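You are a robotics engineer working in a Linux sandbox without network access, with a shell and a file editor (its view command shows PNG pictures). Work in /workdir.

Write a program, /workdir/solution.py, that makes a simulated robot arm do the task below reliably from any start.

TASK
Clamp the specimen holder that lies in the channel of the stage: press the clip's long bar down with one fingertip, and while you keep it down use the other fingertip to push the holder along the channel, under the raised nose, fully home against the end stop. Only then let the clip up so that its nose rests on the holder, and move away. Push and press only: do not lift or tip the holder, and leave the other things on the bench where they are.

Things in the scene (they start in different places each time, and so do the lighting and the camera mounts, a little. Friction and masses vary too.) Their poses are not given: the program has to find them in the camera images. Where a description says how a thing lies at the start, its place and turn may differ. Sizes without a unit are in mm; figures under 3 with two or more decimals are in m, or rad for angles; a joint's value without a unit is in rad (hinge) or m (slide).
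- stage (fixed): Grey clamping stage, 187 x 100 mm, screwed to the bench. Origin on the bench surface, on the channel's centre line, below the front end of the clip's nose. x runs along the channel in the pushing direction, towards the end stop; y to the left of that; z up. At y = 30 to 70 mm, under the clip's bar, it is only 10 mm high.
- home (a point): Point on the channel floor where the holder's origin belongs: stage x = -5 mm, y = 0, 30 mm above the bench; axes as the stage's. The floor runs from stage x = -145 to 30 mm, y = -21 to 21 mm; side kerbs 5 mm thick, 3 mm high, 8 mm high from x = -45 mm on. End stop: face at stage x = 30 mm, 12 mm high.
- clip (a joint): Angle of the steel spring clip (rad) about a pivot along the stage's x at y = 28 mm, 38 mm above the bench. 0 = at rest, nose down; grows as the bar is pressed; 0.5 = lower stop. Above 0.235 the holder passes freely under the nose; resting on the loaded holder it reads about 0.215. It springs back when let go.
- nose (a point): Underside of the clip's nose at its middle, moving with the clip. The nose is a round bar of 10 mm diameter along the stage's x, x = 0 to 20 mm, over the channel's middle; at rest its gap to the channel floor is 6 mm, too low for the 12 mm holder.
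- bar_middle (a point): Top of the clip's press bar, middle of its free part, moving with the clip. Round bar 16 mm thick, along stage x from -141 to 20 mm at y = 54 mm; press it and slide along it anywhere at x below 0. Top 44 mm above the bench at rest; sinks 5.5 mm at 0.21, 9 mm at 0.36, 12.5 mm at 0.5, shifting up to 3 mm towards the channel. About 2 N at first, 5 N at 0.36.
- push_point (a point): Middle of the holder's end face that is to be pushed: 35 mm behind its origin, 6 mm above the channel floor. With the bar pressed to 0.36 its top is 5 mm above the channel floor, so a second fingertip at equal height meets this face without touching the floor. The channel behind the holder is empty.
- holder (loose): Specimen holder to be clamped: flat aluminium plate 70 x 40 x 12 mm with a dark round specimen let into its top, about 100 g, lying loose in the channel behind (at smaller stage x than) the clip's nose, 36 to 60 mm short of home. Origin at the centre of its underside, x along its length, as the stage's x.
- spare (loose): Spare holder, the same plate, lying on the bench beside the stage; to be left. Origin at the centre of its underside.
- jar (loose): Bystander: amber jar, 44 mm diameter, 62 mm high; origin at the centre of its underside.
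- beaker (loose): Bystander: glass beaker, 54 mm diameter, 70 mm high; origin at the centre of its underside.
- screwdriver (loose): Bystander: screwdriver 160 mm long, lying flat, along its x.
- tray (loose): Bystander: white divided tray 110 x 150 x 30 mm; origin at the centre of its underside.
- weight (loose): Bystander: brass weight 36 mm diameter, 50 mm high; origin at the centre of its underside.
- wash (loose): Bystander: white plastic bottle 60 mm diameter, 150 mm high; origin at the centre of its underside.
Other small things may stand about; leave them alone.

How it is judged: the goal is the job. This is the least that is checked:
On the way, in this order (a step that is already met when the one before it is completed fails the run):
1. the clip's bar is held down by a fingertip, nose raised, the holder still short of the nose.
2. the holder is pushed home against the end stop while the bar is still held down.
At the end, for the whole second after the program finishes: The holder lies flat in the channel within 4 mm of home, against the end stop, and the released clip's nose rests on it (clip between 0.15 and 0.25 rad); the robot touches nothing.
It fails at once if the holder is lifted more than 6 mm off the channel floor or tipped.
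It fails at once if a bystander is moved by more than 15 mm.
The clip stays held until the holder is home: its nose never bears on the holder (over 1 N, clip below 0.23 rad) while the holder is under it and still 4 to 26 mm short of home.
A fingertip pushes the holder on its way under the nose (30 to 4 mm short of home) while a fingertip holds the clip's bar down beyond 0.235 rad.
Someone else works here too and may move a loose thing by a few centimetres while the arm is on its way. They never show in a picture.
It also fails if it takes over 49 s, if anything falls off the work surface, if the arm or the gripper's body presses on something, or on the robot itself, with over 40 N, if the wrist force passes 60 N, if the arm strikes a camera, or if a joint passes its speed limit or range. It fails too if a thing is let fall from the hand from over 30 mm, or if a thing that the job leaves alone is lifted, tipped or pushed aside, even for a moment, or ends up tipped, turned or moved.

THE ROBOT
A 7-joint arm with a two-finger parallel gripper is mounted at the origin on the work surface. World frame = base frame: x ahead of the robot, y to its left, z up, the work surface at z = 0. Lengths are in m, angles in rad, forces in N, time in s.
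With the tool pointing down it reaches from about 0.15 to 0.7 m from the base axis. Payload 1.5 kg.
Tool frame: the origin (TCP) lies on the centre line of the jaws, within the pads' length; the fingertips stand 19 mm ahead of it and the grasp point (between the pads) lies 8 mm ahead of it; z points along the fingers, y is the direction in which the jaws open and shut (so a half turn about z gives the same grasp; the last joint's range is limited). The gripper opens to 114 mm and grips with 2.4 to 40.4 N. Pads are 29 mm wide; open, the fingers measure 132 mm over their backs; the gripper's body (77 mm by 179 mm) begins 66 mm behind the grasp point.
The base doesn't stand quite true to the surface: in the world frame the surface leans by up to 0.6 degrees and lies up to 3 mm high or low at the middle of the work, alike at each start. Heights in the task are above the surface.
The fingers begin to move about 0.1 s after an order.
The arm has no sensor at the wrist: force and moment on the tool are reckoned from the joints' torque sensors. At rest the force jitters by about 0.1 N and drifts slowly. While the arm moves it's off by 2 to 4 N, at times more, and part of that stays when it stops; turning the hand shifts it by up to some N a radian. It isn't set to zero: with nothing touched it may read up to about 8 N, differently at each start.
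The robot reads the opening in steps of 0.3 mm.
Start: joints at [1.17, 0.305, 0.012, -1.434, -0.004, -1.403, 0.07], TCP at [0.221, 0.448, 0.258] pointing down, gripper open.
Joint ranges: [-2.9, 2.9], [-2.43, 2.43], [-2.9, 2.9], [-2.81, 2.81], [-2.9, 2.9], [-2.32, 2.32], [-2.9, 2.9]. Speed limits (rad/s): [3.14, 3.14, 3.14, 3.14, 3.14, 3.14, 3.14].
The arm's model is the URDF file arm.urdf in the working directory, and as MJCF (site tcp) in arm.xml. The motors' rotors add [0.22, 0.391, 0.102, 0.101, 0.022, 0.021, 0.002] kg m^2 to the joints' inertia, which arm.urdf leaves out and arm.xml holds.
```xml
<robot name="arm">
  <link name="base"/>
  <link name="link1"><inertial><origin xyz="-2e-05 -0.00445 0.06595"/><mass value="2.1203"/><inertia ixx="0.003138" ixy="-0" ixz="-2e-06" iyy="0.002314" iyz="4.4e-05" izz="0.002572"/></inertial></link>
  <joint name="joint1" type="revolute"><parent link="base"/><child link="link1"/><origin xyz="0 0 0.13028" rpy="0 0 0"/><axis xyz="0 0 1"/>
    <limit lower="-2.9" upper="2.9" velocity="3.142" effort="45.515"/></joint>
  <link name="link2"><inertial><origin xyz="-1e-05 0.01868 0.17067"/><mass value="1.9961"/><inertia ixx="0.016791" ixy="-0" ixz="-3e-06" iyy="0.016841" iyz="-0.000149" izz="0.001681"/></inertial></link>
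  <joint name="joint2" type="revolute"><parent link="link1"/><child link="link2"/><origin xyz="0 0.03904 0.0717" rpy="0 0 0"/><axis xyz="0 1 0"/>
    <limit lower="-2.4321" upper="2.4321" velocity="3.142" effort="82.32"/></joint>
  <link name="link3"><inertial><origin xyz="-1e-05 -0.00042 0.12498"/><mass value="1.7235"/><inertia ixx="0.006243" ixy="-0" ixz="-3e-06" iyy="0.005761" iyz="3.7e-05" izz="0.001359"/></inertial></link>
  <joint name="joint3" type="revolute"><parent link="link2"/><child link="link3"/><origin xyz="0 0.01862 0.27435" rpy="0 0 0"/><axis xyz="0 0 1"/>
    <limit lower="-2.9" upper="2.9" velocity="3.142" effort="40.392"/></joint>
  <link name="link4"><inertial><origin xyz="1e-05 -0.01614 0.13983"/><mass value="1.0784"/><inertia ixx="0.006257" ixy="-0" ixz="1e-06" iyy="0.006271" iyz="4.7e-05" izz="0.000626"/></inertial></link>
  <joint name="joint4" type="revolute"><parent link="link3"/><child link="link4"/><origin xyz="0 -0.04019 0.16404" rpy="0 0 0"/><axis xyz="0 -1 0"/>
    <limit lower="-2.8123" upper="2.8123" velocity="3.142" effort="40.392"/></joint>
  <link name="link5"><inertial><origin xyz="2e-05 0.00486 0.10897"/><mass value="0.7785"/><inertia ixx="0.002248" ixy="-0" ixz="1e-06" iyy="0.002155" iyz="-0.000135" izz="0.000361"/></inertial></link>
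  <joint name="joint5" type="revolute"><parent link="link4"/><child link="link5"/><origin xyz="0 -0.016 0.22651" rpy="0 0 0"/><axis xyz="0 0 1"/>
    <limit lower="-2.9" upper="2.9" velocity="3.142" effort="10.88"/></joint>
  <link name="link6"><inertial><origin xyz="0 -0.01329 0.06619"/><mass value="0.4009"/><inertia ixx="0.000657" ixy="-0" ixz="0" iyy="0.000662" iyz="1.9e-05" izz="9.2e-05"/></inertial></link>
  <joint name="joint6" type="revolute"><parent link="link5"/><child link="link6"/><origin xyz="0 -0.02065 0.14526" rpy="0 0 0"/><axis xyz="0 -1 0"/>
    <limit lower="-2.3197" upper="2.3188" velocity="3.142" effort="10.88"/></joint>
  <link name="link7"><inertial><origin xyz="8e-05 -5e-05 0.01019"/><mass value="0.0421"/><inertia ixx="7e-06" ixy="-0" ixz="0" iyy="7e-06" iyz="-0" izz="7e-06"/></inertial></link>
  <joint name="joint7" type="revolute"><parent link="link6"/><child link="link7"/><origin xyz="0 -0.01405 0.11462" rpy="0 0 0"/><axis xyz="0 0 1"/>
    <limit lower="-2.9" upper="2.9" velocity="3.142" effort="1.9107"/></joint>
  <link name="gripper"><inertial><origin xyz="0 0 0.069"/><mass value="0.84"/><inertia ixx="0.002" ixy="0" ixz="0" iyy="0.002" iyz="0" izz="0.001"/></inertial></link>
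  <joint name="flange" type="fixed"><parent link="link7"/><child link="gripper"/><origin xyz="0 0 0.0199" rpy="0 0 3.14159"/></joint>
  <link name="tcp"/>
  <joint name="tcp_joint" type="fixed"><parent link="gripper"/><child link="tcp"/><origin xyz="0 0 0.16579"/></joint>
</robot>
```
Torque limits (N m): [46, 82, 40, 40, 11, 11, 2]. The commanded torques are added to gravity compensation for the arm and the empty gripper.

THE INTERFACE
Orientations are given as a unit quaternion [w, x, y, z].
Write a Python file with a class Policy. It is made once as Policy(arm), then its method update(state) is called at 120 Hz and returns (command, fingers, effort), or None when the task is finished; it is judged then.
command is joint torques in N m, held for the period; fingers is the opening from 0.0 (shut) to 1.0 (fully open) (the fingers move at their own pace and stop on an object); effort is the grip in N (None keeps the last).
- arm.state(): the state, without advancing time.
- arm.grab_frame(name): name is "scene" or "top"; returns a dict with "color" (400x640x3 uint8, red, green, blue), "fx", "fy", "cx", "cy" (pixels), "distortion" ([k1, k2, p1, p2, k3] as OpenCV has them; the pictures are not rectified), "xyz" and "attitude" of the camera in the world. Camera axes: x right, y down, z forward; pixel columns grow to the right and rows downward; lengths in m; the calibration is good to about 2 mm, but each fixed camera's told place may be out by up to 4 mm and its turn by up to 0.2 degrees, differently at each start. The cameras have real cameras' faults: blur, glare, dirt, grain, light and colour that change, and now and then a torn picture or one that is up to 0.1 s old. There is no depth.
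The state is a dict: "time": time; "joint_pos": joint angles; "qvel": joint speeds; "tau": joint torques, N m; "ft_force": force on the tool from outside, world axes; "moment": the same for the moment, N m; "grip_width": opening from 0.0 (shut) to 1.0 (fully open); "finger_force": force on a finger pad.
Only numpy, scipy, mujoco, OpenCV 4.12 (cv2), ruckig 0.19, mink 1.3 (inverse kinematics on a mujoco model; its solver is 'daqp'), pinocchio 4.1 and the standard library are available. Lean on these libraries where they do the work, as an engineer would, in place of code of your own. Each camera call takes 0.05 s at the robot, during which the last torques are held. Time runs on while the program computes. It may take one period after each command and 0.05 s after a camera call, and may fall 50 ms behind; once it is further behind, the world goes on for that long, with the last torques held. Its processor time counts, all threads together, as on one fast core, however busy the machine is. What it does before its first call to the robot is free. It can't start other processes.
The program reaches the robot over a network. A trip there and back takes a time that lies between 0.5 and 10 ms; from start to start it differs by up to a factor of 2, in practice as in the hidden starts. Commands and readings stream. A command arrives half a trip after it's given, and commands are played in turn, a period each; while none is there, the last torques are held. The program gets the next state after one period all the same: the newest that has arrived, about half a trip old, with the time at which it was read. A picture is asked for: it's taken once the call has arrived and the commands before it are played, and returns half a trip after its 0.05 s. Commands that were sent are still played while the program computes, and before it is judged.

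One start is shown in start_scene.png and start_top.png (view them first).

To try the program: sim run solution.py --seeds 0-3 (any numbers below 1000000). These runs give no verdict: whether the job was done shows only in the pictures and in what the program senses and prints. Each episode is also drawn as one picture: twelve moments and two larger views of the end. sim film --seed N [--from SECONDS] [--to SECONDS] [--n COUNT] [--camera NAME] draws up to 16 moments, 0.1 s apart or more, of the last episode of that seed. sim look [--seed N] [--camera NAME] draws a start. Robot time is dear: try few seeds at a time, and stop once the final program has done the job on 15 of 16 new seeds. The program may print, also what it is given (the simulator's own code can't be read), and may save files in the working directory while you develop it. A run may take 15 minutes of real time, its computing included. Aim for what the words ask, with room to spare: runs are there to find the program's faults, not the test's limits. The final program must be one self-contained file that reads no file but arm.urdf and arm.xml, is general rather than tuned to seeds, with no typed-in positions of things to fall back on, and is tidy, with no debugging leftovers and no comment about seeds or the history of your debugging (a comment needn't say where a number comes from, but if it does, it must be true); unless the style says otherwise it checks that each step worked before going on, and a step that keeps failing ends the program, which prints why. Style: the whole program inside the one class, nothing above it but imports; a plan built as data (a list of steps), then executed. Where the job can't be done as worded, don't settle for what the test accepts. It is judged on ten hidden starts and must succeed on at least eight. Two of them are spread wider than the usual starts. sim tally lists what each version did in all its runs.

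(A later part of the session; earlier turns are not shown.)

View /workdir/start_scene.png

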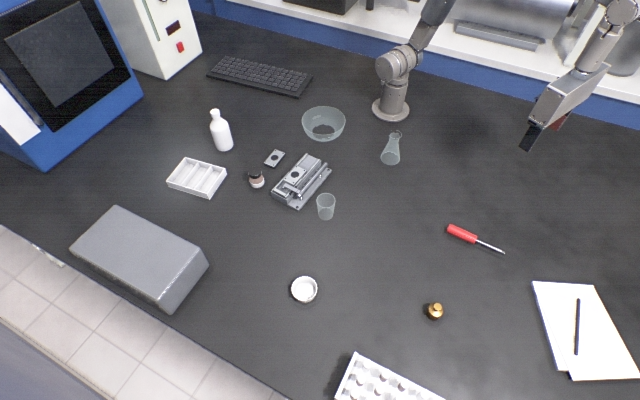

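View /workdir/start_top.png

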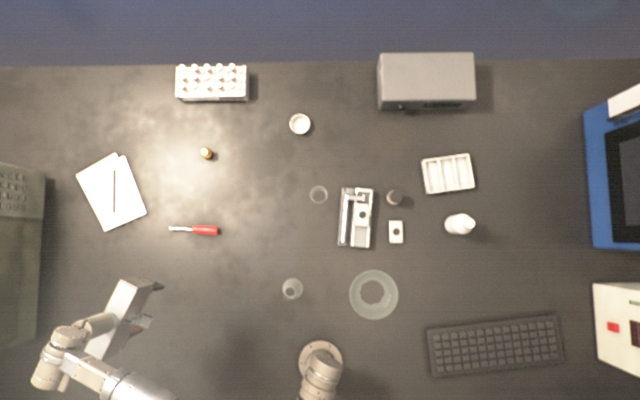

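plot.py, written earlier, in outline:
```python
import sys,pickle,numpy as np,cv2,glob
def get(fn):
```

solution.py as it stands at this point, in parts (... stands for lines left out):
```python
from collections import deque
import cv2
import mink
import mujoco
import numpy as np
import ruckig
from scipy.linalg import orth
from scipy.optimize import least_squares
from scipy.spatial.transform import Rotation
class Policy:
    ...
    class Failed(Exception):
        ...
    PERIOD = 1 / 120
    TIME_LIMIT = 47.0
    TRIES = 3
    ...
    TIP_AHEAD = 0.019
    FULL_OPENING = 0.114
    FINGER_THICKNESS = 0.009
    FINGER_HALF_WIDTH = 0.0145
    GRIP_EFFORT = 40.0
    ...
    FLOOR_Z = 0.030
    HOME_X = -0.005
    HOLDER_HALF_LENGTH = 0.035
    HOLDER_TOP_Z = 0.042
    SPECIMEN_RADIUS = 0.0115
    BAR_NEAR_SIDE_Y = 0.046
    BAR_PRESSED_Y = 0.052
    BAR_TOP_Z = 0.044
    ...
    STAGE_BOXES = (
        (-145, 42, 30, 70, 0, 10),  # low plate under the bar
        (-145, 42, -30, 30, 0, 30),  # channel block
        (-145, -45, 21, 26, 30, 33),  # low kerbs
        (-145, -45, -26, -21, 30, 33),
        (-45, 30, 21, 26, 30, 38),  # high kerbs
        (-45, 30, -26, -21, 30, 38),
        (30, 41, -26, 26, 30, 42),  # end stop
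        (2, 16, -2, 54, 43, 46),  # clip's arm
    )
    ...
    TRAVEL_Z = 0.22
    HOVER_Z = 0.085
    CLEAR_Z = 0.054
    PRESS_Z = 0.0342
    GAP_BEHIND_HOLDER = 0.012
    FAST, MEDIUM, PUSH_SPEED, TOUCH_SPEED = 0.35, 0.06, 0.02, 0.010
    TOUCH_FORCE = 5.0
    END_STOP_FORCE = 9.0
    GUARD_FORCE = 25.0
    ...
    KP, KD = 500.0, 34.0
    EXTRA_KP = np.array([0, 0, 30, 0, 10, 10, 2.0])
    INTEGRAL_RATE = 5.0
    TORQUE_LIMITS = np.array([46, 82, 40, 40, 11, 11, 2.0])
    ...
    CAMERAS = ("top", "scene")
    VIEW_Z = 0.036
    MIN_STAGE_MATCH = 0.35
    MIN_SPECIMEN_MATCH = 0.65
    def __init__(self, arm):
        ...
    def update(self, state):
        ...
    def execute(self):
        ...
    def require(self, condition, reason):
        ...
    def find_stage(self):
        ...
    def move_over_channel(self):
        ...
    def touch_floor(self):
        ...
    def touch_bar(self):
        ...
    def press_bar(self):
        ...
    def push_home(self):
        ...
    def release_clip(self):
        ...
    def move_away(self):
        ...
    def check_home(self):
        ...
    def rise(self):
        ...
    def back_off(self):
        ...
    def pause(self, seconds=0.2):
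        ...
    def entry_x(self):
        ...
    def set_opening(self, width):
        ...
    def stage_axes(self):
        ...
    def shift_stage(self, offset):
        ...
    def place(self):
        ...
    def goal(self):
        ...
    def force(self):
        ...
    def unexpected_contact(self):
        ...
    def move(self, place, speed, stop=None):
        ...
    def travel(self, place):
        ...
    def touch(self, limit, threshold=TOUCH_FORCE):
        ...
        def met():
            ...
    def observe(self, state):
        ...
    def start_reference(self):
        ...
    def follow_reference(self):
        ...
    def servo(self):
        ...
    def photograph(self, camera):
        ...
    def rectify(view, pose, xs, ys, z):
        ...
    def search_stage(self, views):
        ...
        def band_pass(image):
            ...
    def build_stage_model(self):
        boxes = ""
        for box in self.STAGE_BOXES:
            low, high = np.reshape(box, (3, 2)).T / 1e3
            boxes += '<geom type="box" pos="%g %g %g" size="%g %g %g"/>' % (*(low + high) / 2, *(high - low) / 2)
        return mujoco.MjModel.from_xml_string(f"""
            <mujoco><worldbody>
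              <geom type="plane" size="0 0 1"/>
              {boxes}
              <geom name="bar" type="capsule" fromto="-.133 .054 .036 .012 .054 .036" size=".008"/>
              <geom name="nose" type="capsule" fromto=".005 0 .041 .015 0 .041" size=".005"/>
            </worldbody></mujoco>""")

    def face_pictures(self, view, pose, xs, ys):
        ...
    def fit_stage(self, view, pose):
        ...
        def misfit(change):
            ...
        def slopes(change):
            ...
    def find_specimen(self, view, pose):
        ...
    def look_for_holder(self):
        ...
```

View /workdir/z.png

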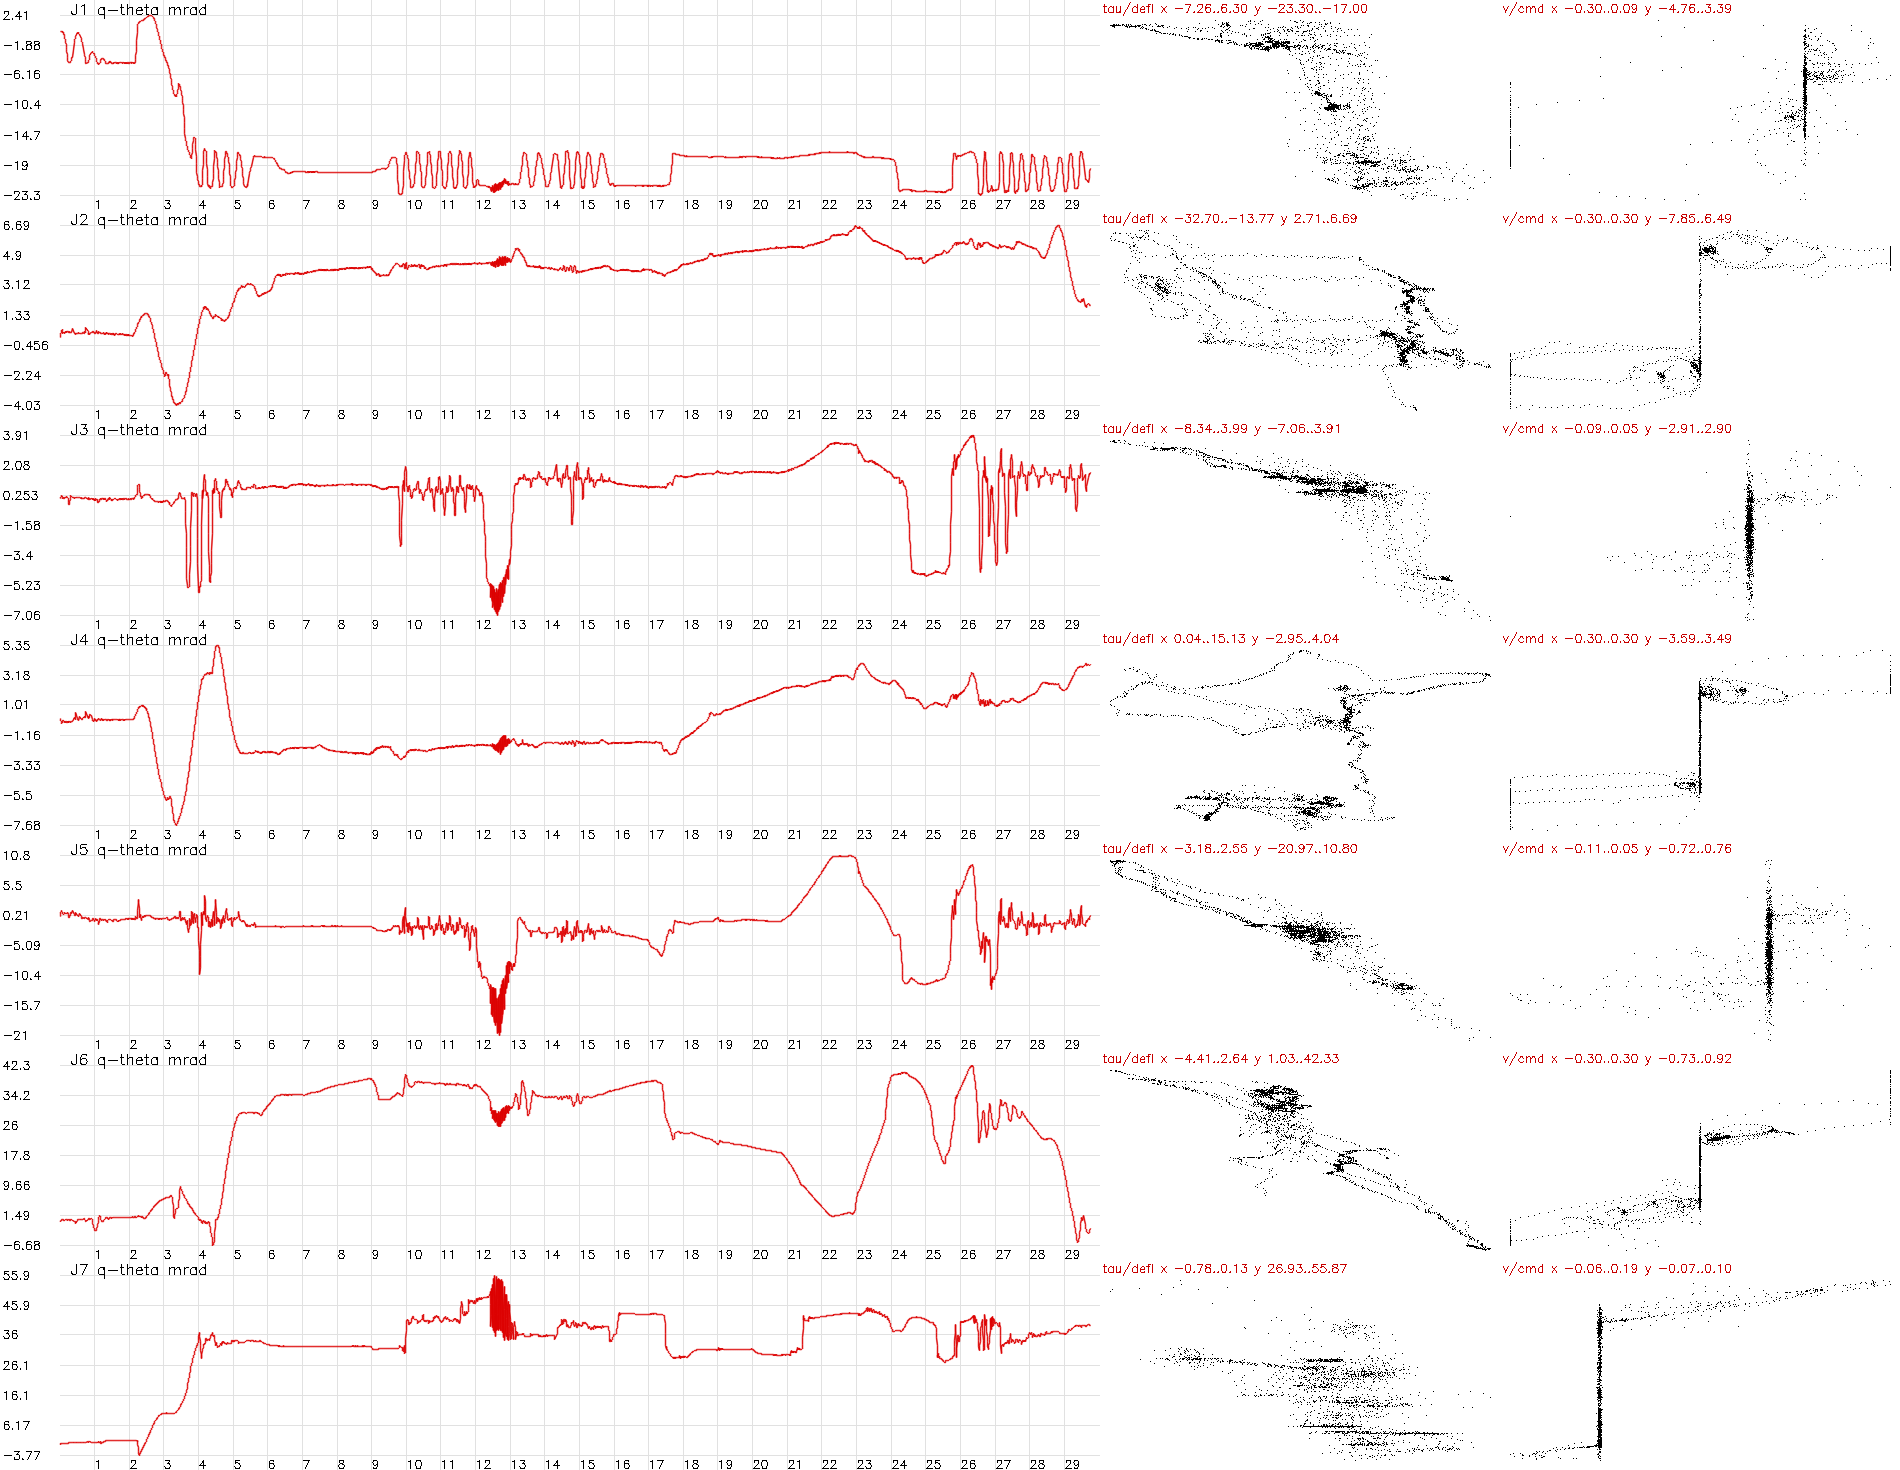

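```bash
cd /workdir; cat > an3.py <<'E'
from plot import *
A=get(sys.argv[1]); t=A['time']; P=[]
for a,b in((8.5,13.3),(15,22.5)):
    k=(t>a)&(t<b); P+=[panel(t[k],A['finger_force'][k],'ff',lim=(0,9)),panel(t[k],A['f'][k],'f',lim=(-12,8)),panel(t[k],A['p'][k][:,1:],'y z',lim=(24,48))]
cv2.imwrite('z.png',np.vstack(P)); print(A['finger_force'][t<8].max(), np.unique(A['finger_force'].round(3))[:20])
fr=A['frames']; ims=[cv2.resize(np.median([f['color'] for f in fr[i:i+3]],0).astype(np.uint8)[130:270,215:355,::-1],None,fx=4,fy=4,interpolation=cv2.INTER_CUBIC) for i in (6,9,12)]
cv2.imwrite('z2.png',np.hstack(ims))
E
python an3.py data/run_1799221384337628110.pkl
```

View /workdir/z.png

View /workdir/z2.png

```text
0.0 [0.    0.001 0.002 0.003 0.007 0.014 0.019 0.025 0.026 0.049 0.063 0.073
 0.074 0.083 0.09  0.091 0.097 0.103 0.115 0.12 ]
```

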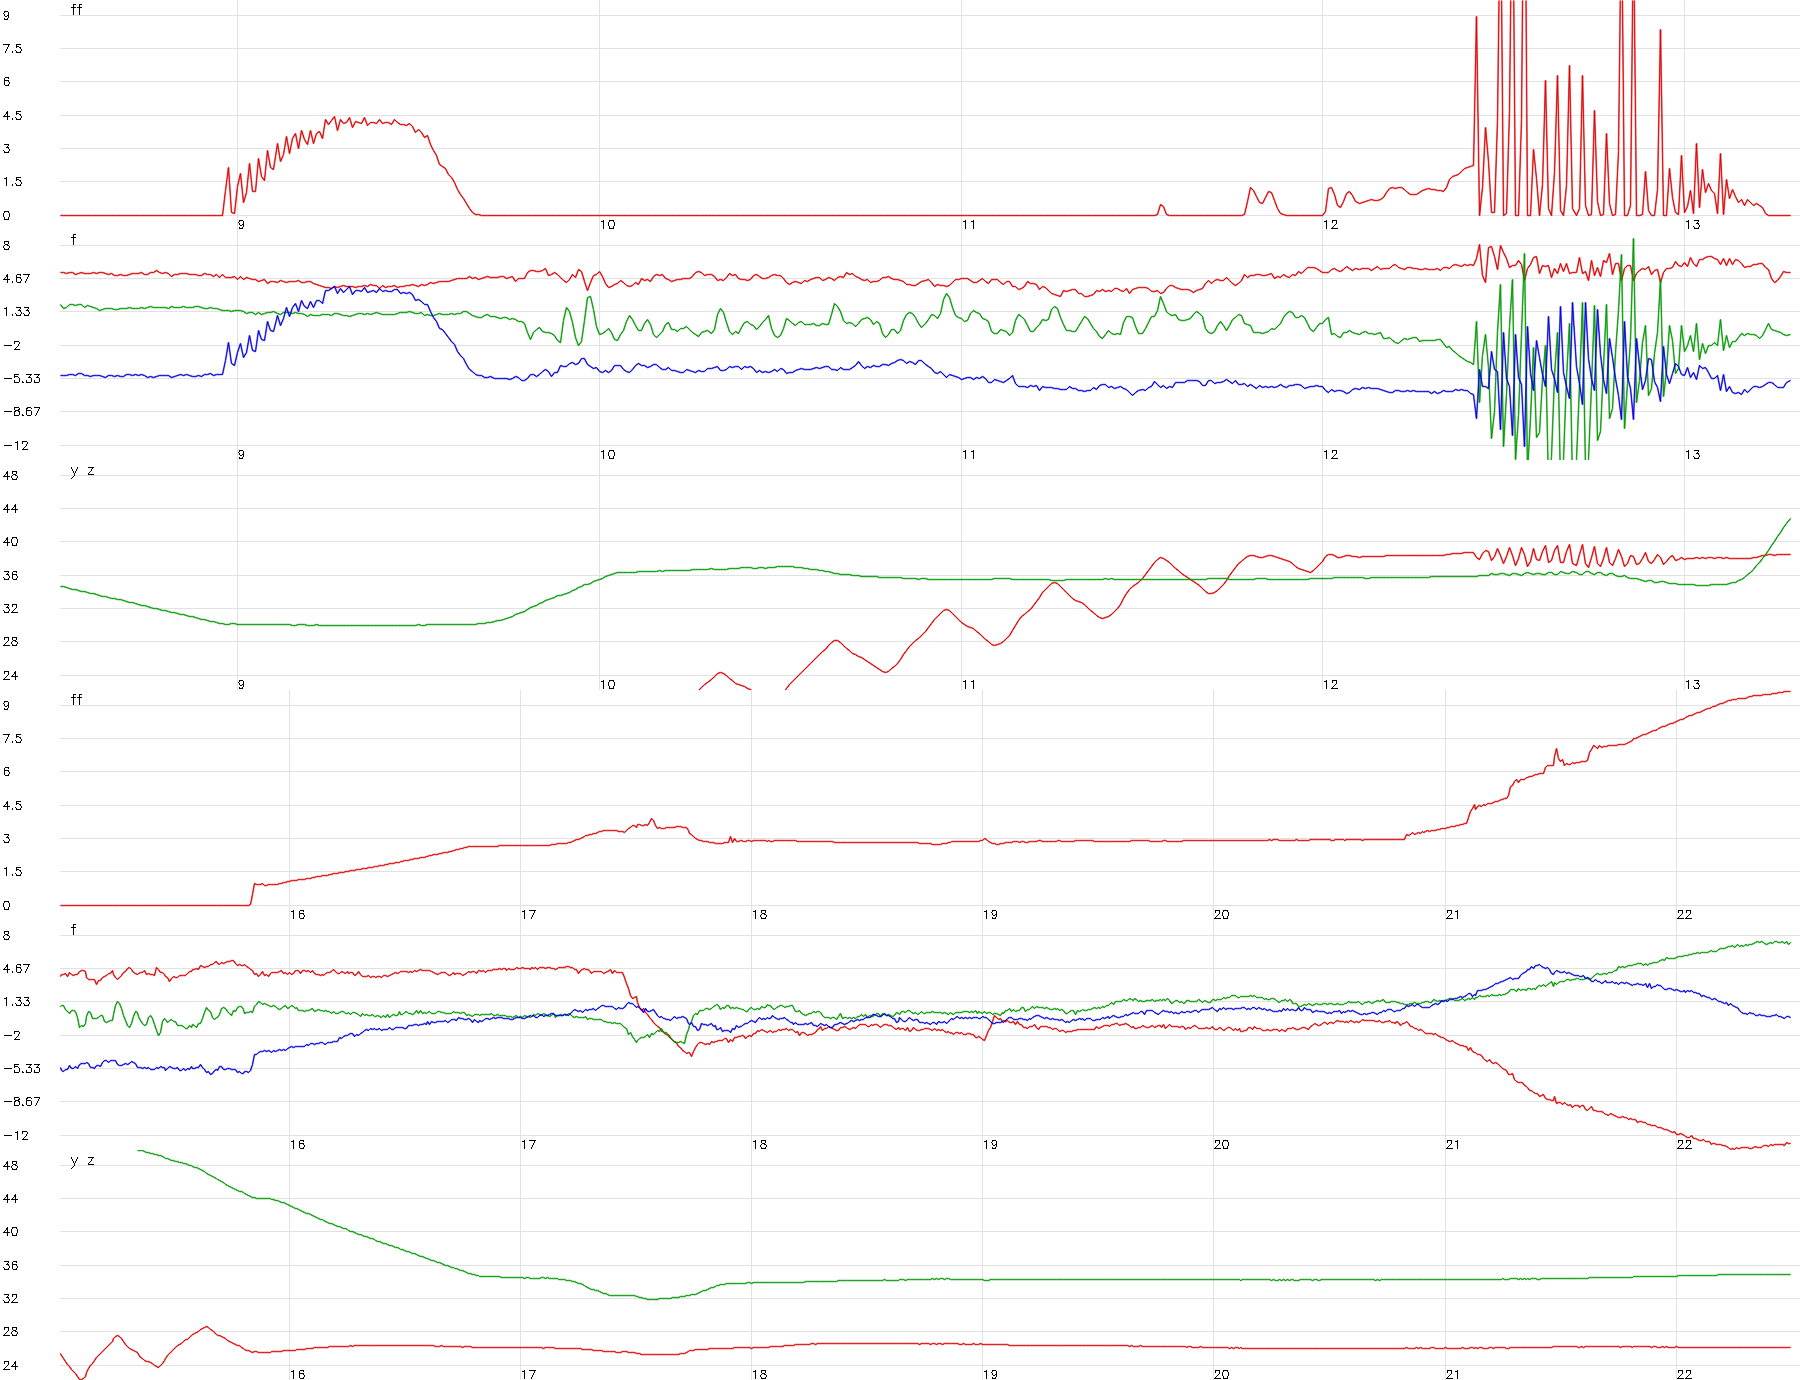

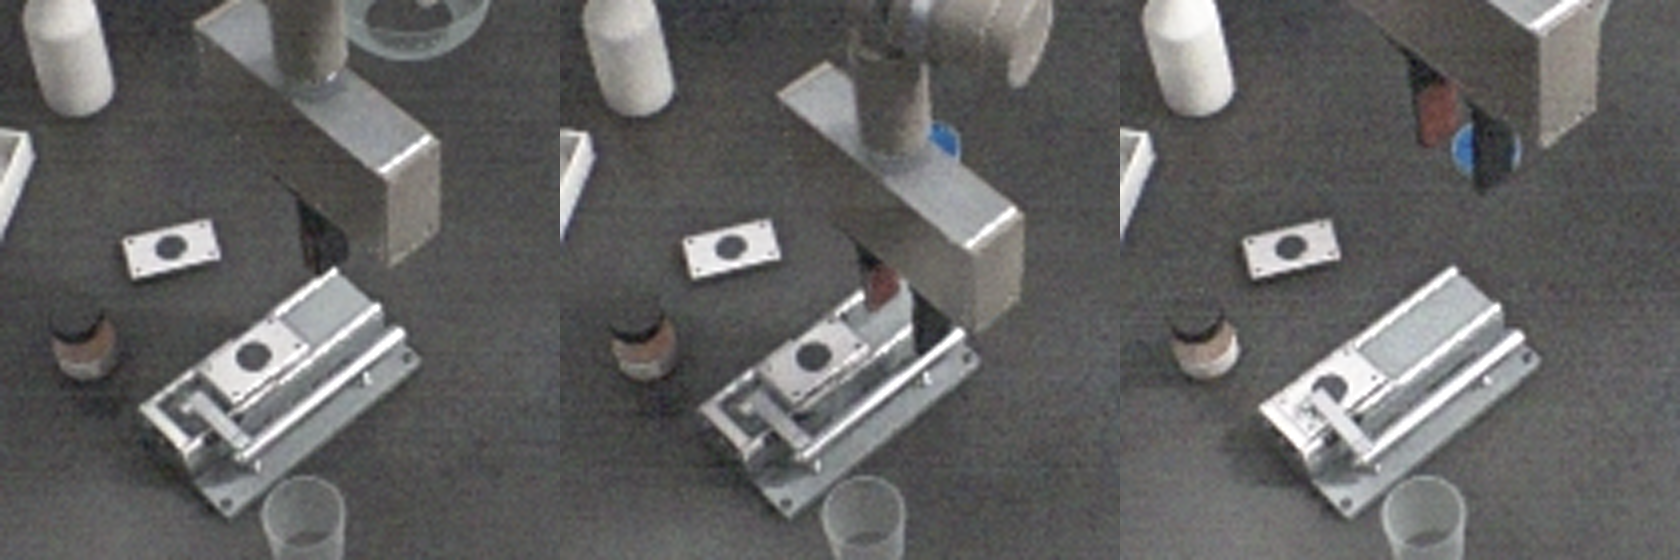

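```bash
cd /workdir; cp solution.py v_first.py; cat > loc.py <<'E'
"""Rough local stand-in for servo tuning and for exercising the recovery paths (vision stubbed)."""
import numpy as np, mujoco, re, pickle, sys, importlib
from collections import deque
def sim(Pol, stage=(.657,-.106,-.335), err=(0,0,0,0), hx=-.05, delay=.008, fs=1., mu=1., out=None, T=49, event=None, seed=0, quiet=False):
    rng=np.random.default_rng(seed)
    x=open('arm.xml').read(); Jm=np.array([.22,.391,.102,.101,.0219,.0215,.00223])
    x=re.sub(r'armature="[^"]*"','armature="0.0003"',x)
    fg=''.join('<geom name="f%d" type="box" size=".0145 .0045 .03" pos="0 0 .15479" friction="%g" priority="1" contype="2" conaffinity="1" solref=".005 1" mass="0"/>'%(i,mu) for i in(0,1))
    x=x.replace('<site name="tcp"',fg+'<site name="tcp"')
    B=''
    for b in Pol.STAGE_BOXES[:7]:
        lo,hi=np.reshape(b,(3,2)).T/1e3; B+='<geom type="box" pos="%g %g %g" size="%g %g %g" friction=".3"/>'%(*(lo+hi)/2,*(hi-lo)/2)
    c,s=np.cos(stage[2]),np.sin(stage[2])
    x=x.replace('</worldbody>',f'''<body name="st" pos="{stage[0]} {stage[1]} 0" euler="0 0 {stage[2]}">{B}
    <body name="clip" pos="0 .028 .038"><joint name="clip" axis="-1 0 0" range="0 .5" stiffness=".217" springref="-.24" damping=".003" armature="1e-5" solreflimit=".004 1"/>
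    <geom type="capsule" fromto="-.133 .026 -.002 .012 .026 -.002" size=".008" mass=".002"/><geom type="capsule" fromto=".005 -.028 .003 .015 -.028 .003" size=".005" mass=".002" friction=".3"/></body></body>
    <body name="h" pos="{stage[0]+c*hx} {stage[1]+s*hx} .036" euler="0 0 {stage[2]}"><freejoint/><geom type="box" size=".035 .02 .006" mass=".1" friction=".3" solref=".005 1"/></body></worldbody><contact><exclude body1="st" body2="clip"/></contact><option timestep="{1/1920}" integrator="implicitfast" cone="elliptic" impratio="5"/>''')
    m=mujoco.MjModel.from_xml_string(x); d=mujoco.MjData(m); h=m.opt.timestep
    m.body('gripper').bvhadr  # fingers are moved by editing geom_pos
    m.opt.disableflags|=mujoco.mjtDisableBit.mjDSBL_MIDPHASE
    d.qpos[:7]=[1.17,.305,.012,-1.434,-.004,-1.403,.07]; mujoco.mj_forward(m,d)
    K=np.array([8000,12000,2500,4000,230,230,100.]); bl=np.array([4.5,4.5,4,4,3,3,8])/2e3; Dk=np.array([8,10,3,4,.25,.25,.03])
    F0=np.array([.9,2.5,.9,1.2,.28,.22,.055])*fs; FL=.08*fs; V=np.array([1.5,1.5,1,1,.6,.7,.2])
    g=d.qfrc_bias[:7].copy(); th=d.qpos[:7]+g/K+bl*np.sign(g); w=np.zeros(7); wf=np.zeros(7); W=.114; R=np.array([[c,-s,0],[s,c,0],[0,0,1]]); o=np.array([*stage[:2],0])
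    class P(Pol):
        def find_stage(s):
            yield from s.pause(1); s.origin=o+np.array(err[:3])@R.T; s.yaw=stage[2]+err[3]
        def look_for_holder(s,*a):
            yield from s.pause(.15); return hold()[0]
    hold=lambda:(d.qpos[8:11]-o)@R
    p=P(None); Q=deque(); u=np.zeros(7); wq=deque([1.]*12); L=[]; f0,f1=m.geom('f0').id,m.geom('f1').id; f6=np.zeros(6); gm=mujoco.MjModel.from_xml_path('arm.xml'); gd=mujoco.MjData(gm); F=np.zeros(3)
    for n in range(int(T*120)):
        ff=0; Fn=np.zeros(3)
        for i in range(d.ncon):
            k=d.contact[i]
            if k.geom1 in(f0,f1) or k.geom2 in(f0,f1):
                mujoco.mj_contactForce(m,d,i,f6); ff+=f6[0]/2; Fn+=k.frame.reshape(3,3).T@f6[:3]*(1 if k.geom2 in(f0,f1) else -1)
        F+=.6*(Fn-F)
        st=dict(time=d.time,joint_pos=d.qpos[:7].copy(),qvel=wf+rng.normal(0,.001,7),ft_force=F+rng.normal(0,.3,3),finger_force=ff,grip_width=W/.114)
        r=p.update(st)
        if r is None: break
        L.append(dict(st,cmd=r[0],qref=p.ik.q.copy(),ref=p.reference.copy(),tip=p.tip.copy(),yaw=p.yaw,origin=p.origin.copy(),integ=p.integral.copy(),clip=d.qpos[7],hold=hold()))
        if event: event(d,R,p)
        Q.append((d.time+delay,r[0])); wq.append(r[1]); W+=np.clip(wq.popleft()*.114-W,-.001,.001)
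        m.geom_pos[f0,1]=W/2+.0045; m.geom_pos[f1,1]=-W/2-.0045
        gd.qpos[:]=d.qpos[:7]; mujoco.mj_forward(gm,gd); g=gd.qfrc_bias
        for _ in range(16):
            if Q and Q[0][0]<=d.time: u=Q.popleft()[1]
            e=th-d.qpos[:7]; z=e-np.clip(e,-bl,bl); tj=K*z+Dk*(w-d.qvel[:7])*np.where(z!=0,1,.03)
            w=w+h*(u+g-tj-V*w)/Jm; fr=(F0+FL*abs(tj))*h/Jm; w-=np.clip(w,-fr,fr); th=th+h*w; wf+=h/.006*(w-wf)
            d.qfrc_applied[:7]=tj; mujoco.mj_step(m,d)
    if out: pickle.dump(dict(log=L,frames=[],views=None),open(out,'wb'))
    H=np.array([l['hold'] for l in L]); cl=np.array([l['clip'] for l in L]); k=(H[:,0]>-.035)&(H[:,0]<-.009)
    print('t %.1f holder x %.1f lift %.1f clip end %.3f min-while-under %.3f maxff %.1f'%(d.time,hold()[0]*1e3,H[:,2].max()*1e3-36,d.qpos[7],cl[k].min() if k.any() else -1,max(l['finger_force'] for l in L)))
    return L
if __name__=='__main__':
    sim(importlib.import_module(sys.argv[1]).Policy,out='loc.pkl',delay=float(sys.argv[2]))
E
time python loc.py v_first .008; python plot.py loc.pkl 0 40
```

View /workdir/z.png

```text
Traceback (most recent call last):
  File "/workdir/loc.py", line 57, in <module>
    sim(importlib.import_module(sys.argv[1]).Policy,out='loc.pkl',delay=float(sys.argv[2]))
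    ~~~^^^^^^^^^^^^^^^^^^^^^^^^^^^^^^^^^^^^^^^^^^^^^^^^^^^^^^^^^^^^^^^^^^^^^^^^^^^^^^^^^^^^
  File "/workdir/loc.py", line 19, in sim
    m.body('gripper').bvhadr  # fingers are moved by editing geom_pos
    ^^^^^^^^^^^^^^^^^^^^^^^^
AttributeError: 'mujoco._structs._MjModelBodyViews' object has no attribute 'bvhadr'

real	0m0.566s
user	0m1.084s
sys	0m0.052s
Traceback (most recent call last):
  File "/workdir/plot.py", line 15, in <module>
    A=get(sys.argv[1]); m=(A['time']>float(sys.argv[2]))&(A['time']<float(sys.argv[3])); t=A['time'][m]
  File "/workdir/plot.py", line 3, in get
    D=pickle.load(open(fn,'rb')); L=D['log']; A={k:np.array([l[k] for l in L]) for k in L[0]}
                  ~~~~^^^^^^^^^
FileNotFoundError: [Errno 2] No such file or directory: 'loc.pkl'
```

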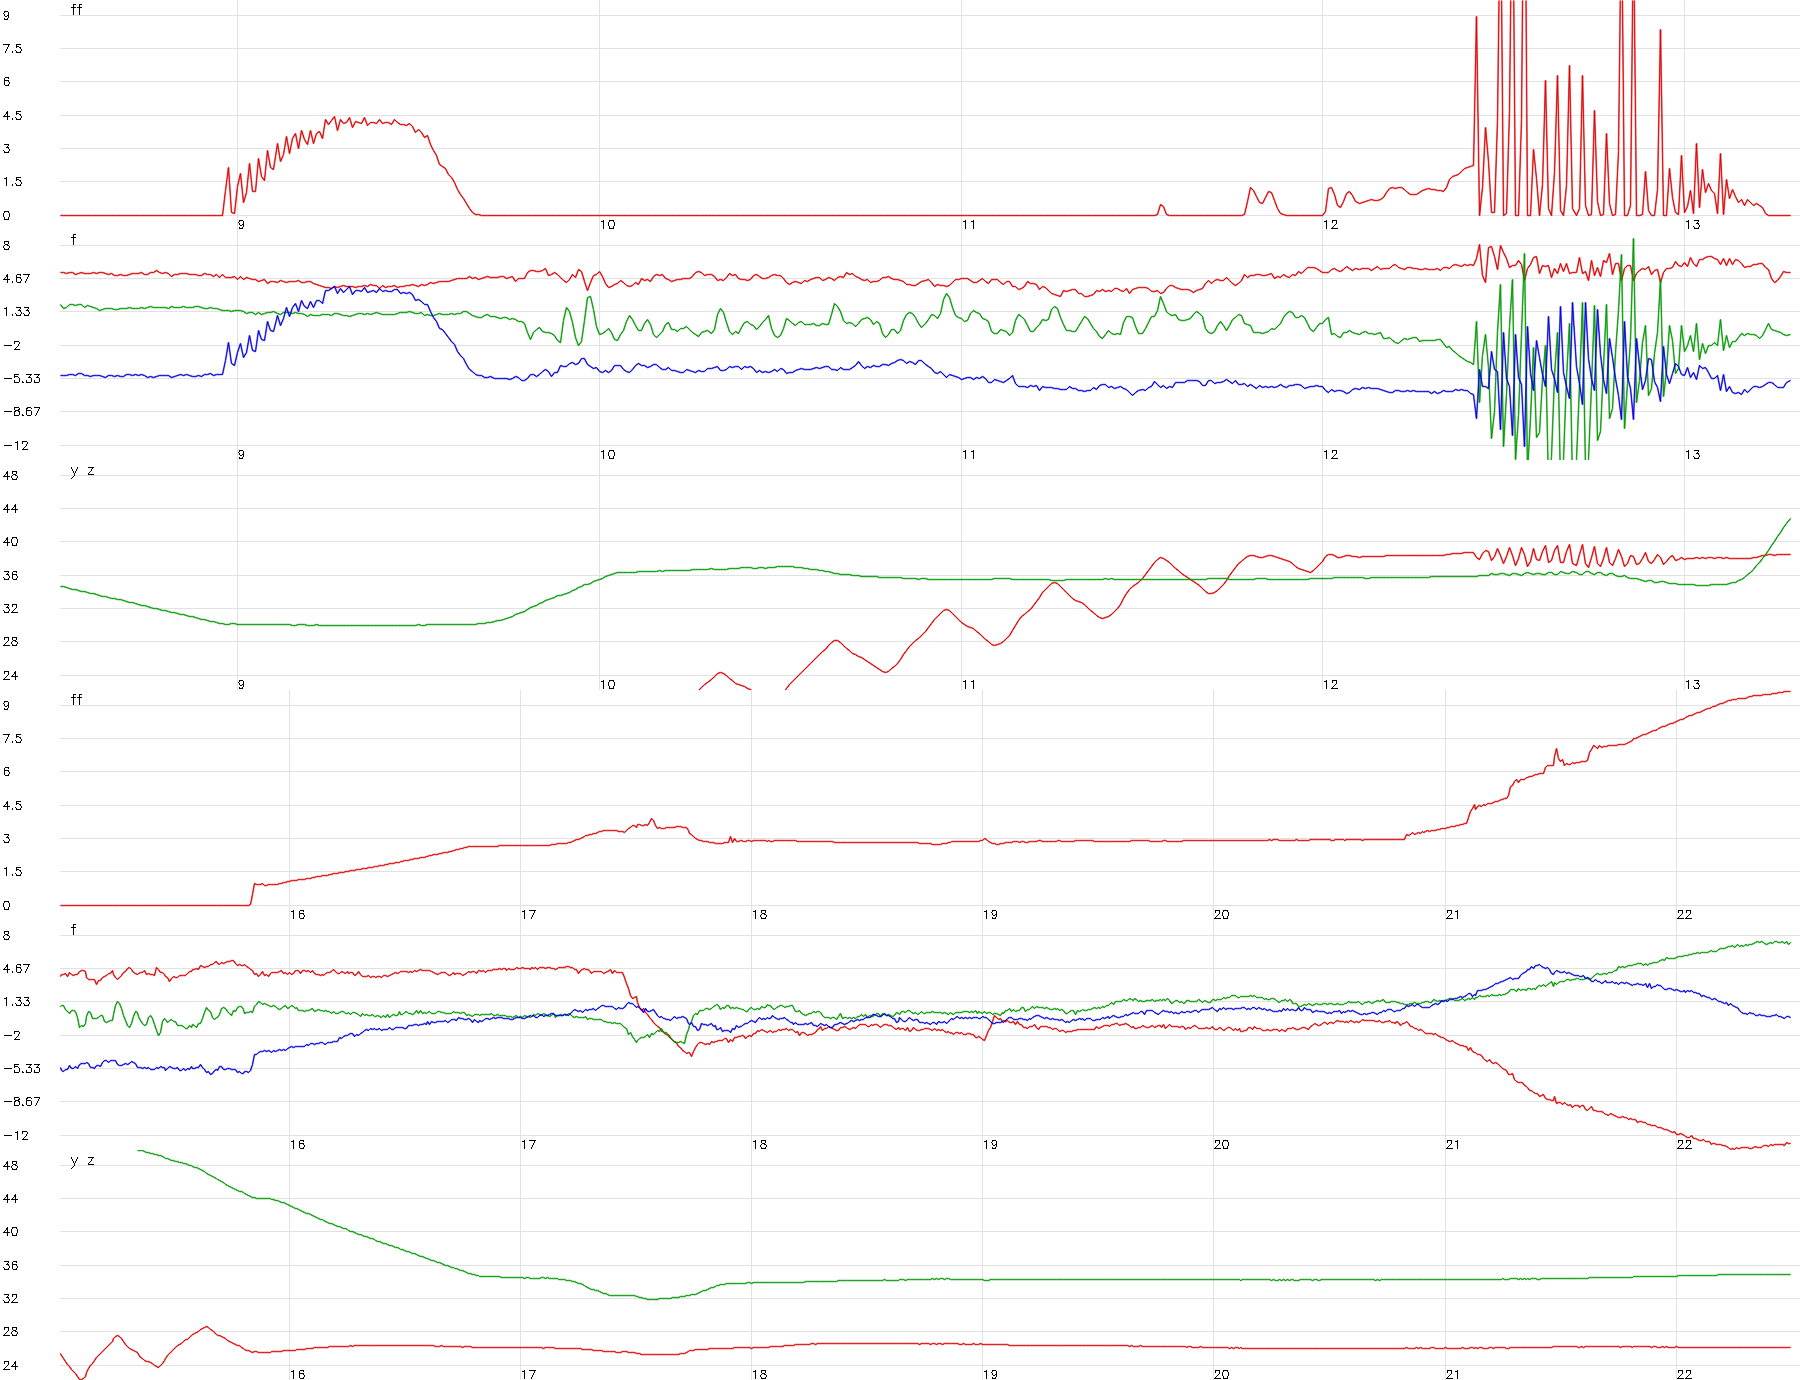

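```bash
cd /workdir; sed -i '/bvhadr/d; s/pos="0 0 .15479"/pos="0 .01 .15479"/' loc.py; export OMP_NUM_THREADS=1; time python loc.py v_first .006; python plot.py loc.pkl 0 40
```

View /workdir/z.png

```text
Step 'touch the channel floor' failed (try 1): met something 29 mm above the floor.
Step 'touch the channel floor' failed (try 2): met something 23 mm above the floor.
Step 'push the holder home' failed (try 1): nothing was met.
Step 'push the holder home' failed (try 2): nothing was met.
Step 'push the holder home' failed (try 3): nothing was met.
Stopped: could not push the holder home.
t 33.1 holder x -78.5 lift 2.0 clip end -0.003 min-while-under -1.000 maxff 300.7

real	0m3.014s
user	0m2.933s
sys	0m0.076s
```

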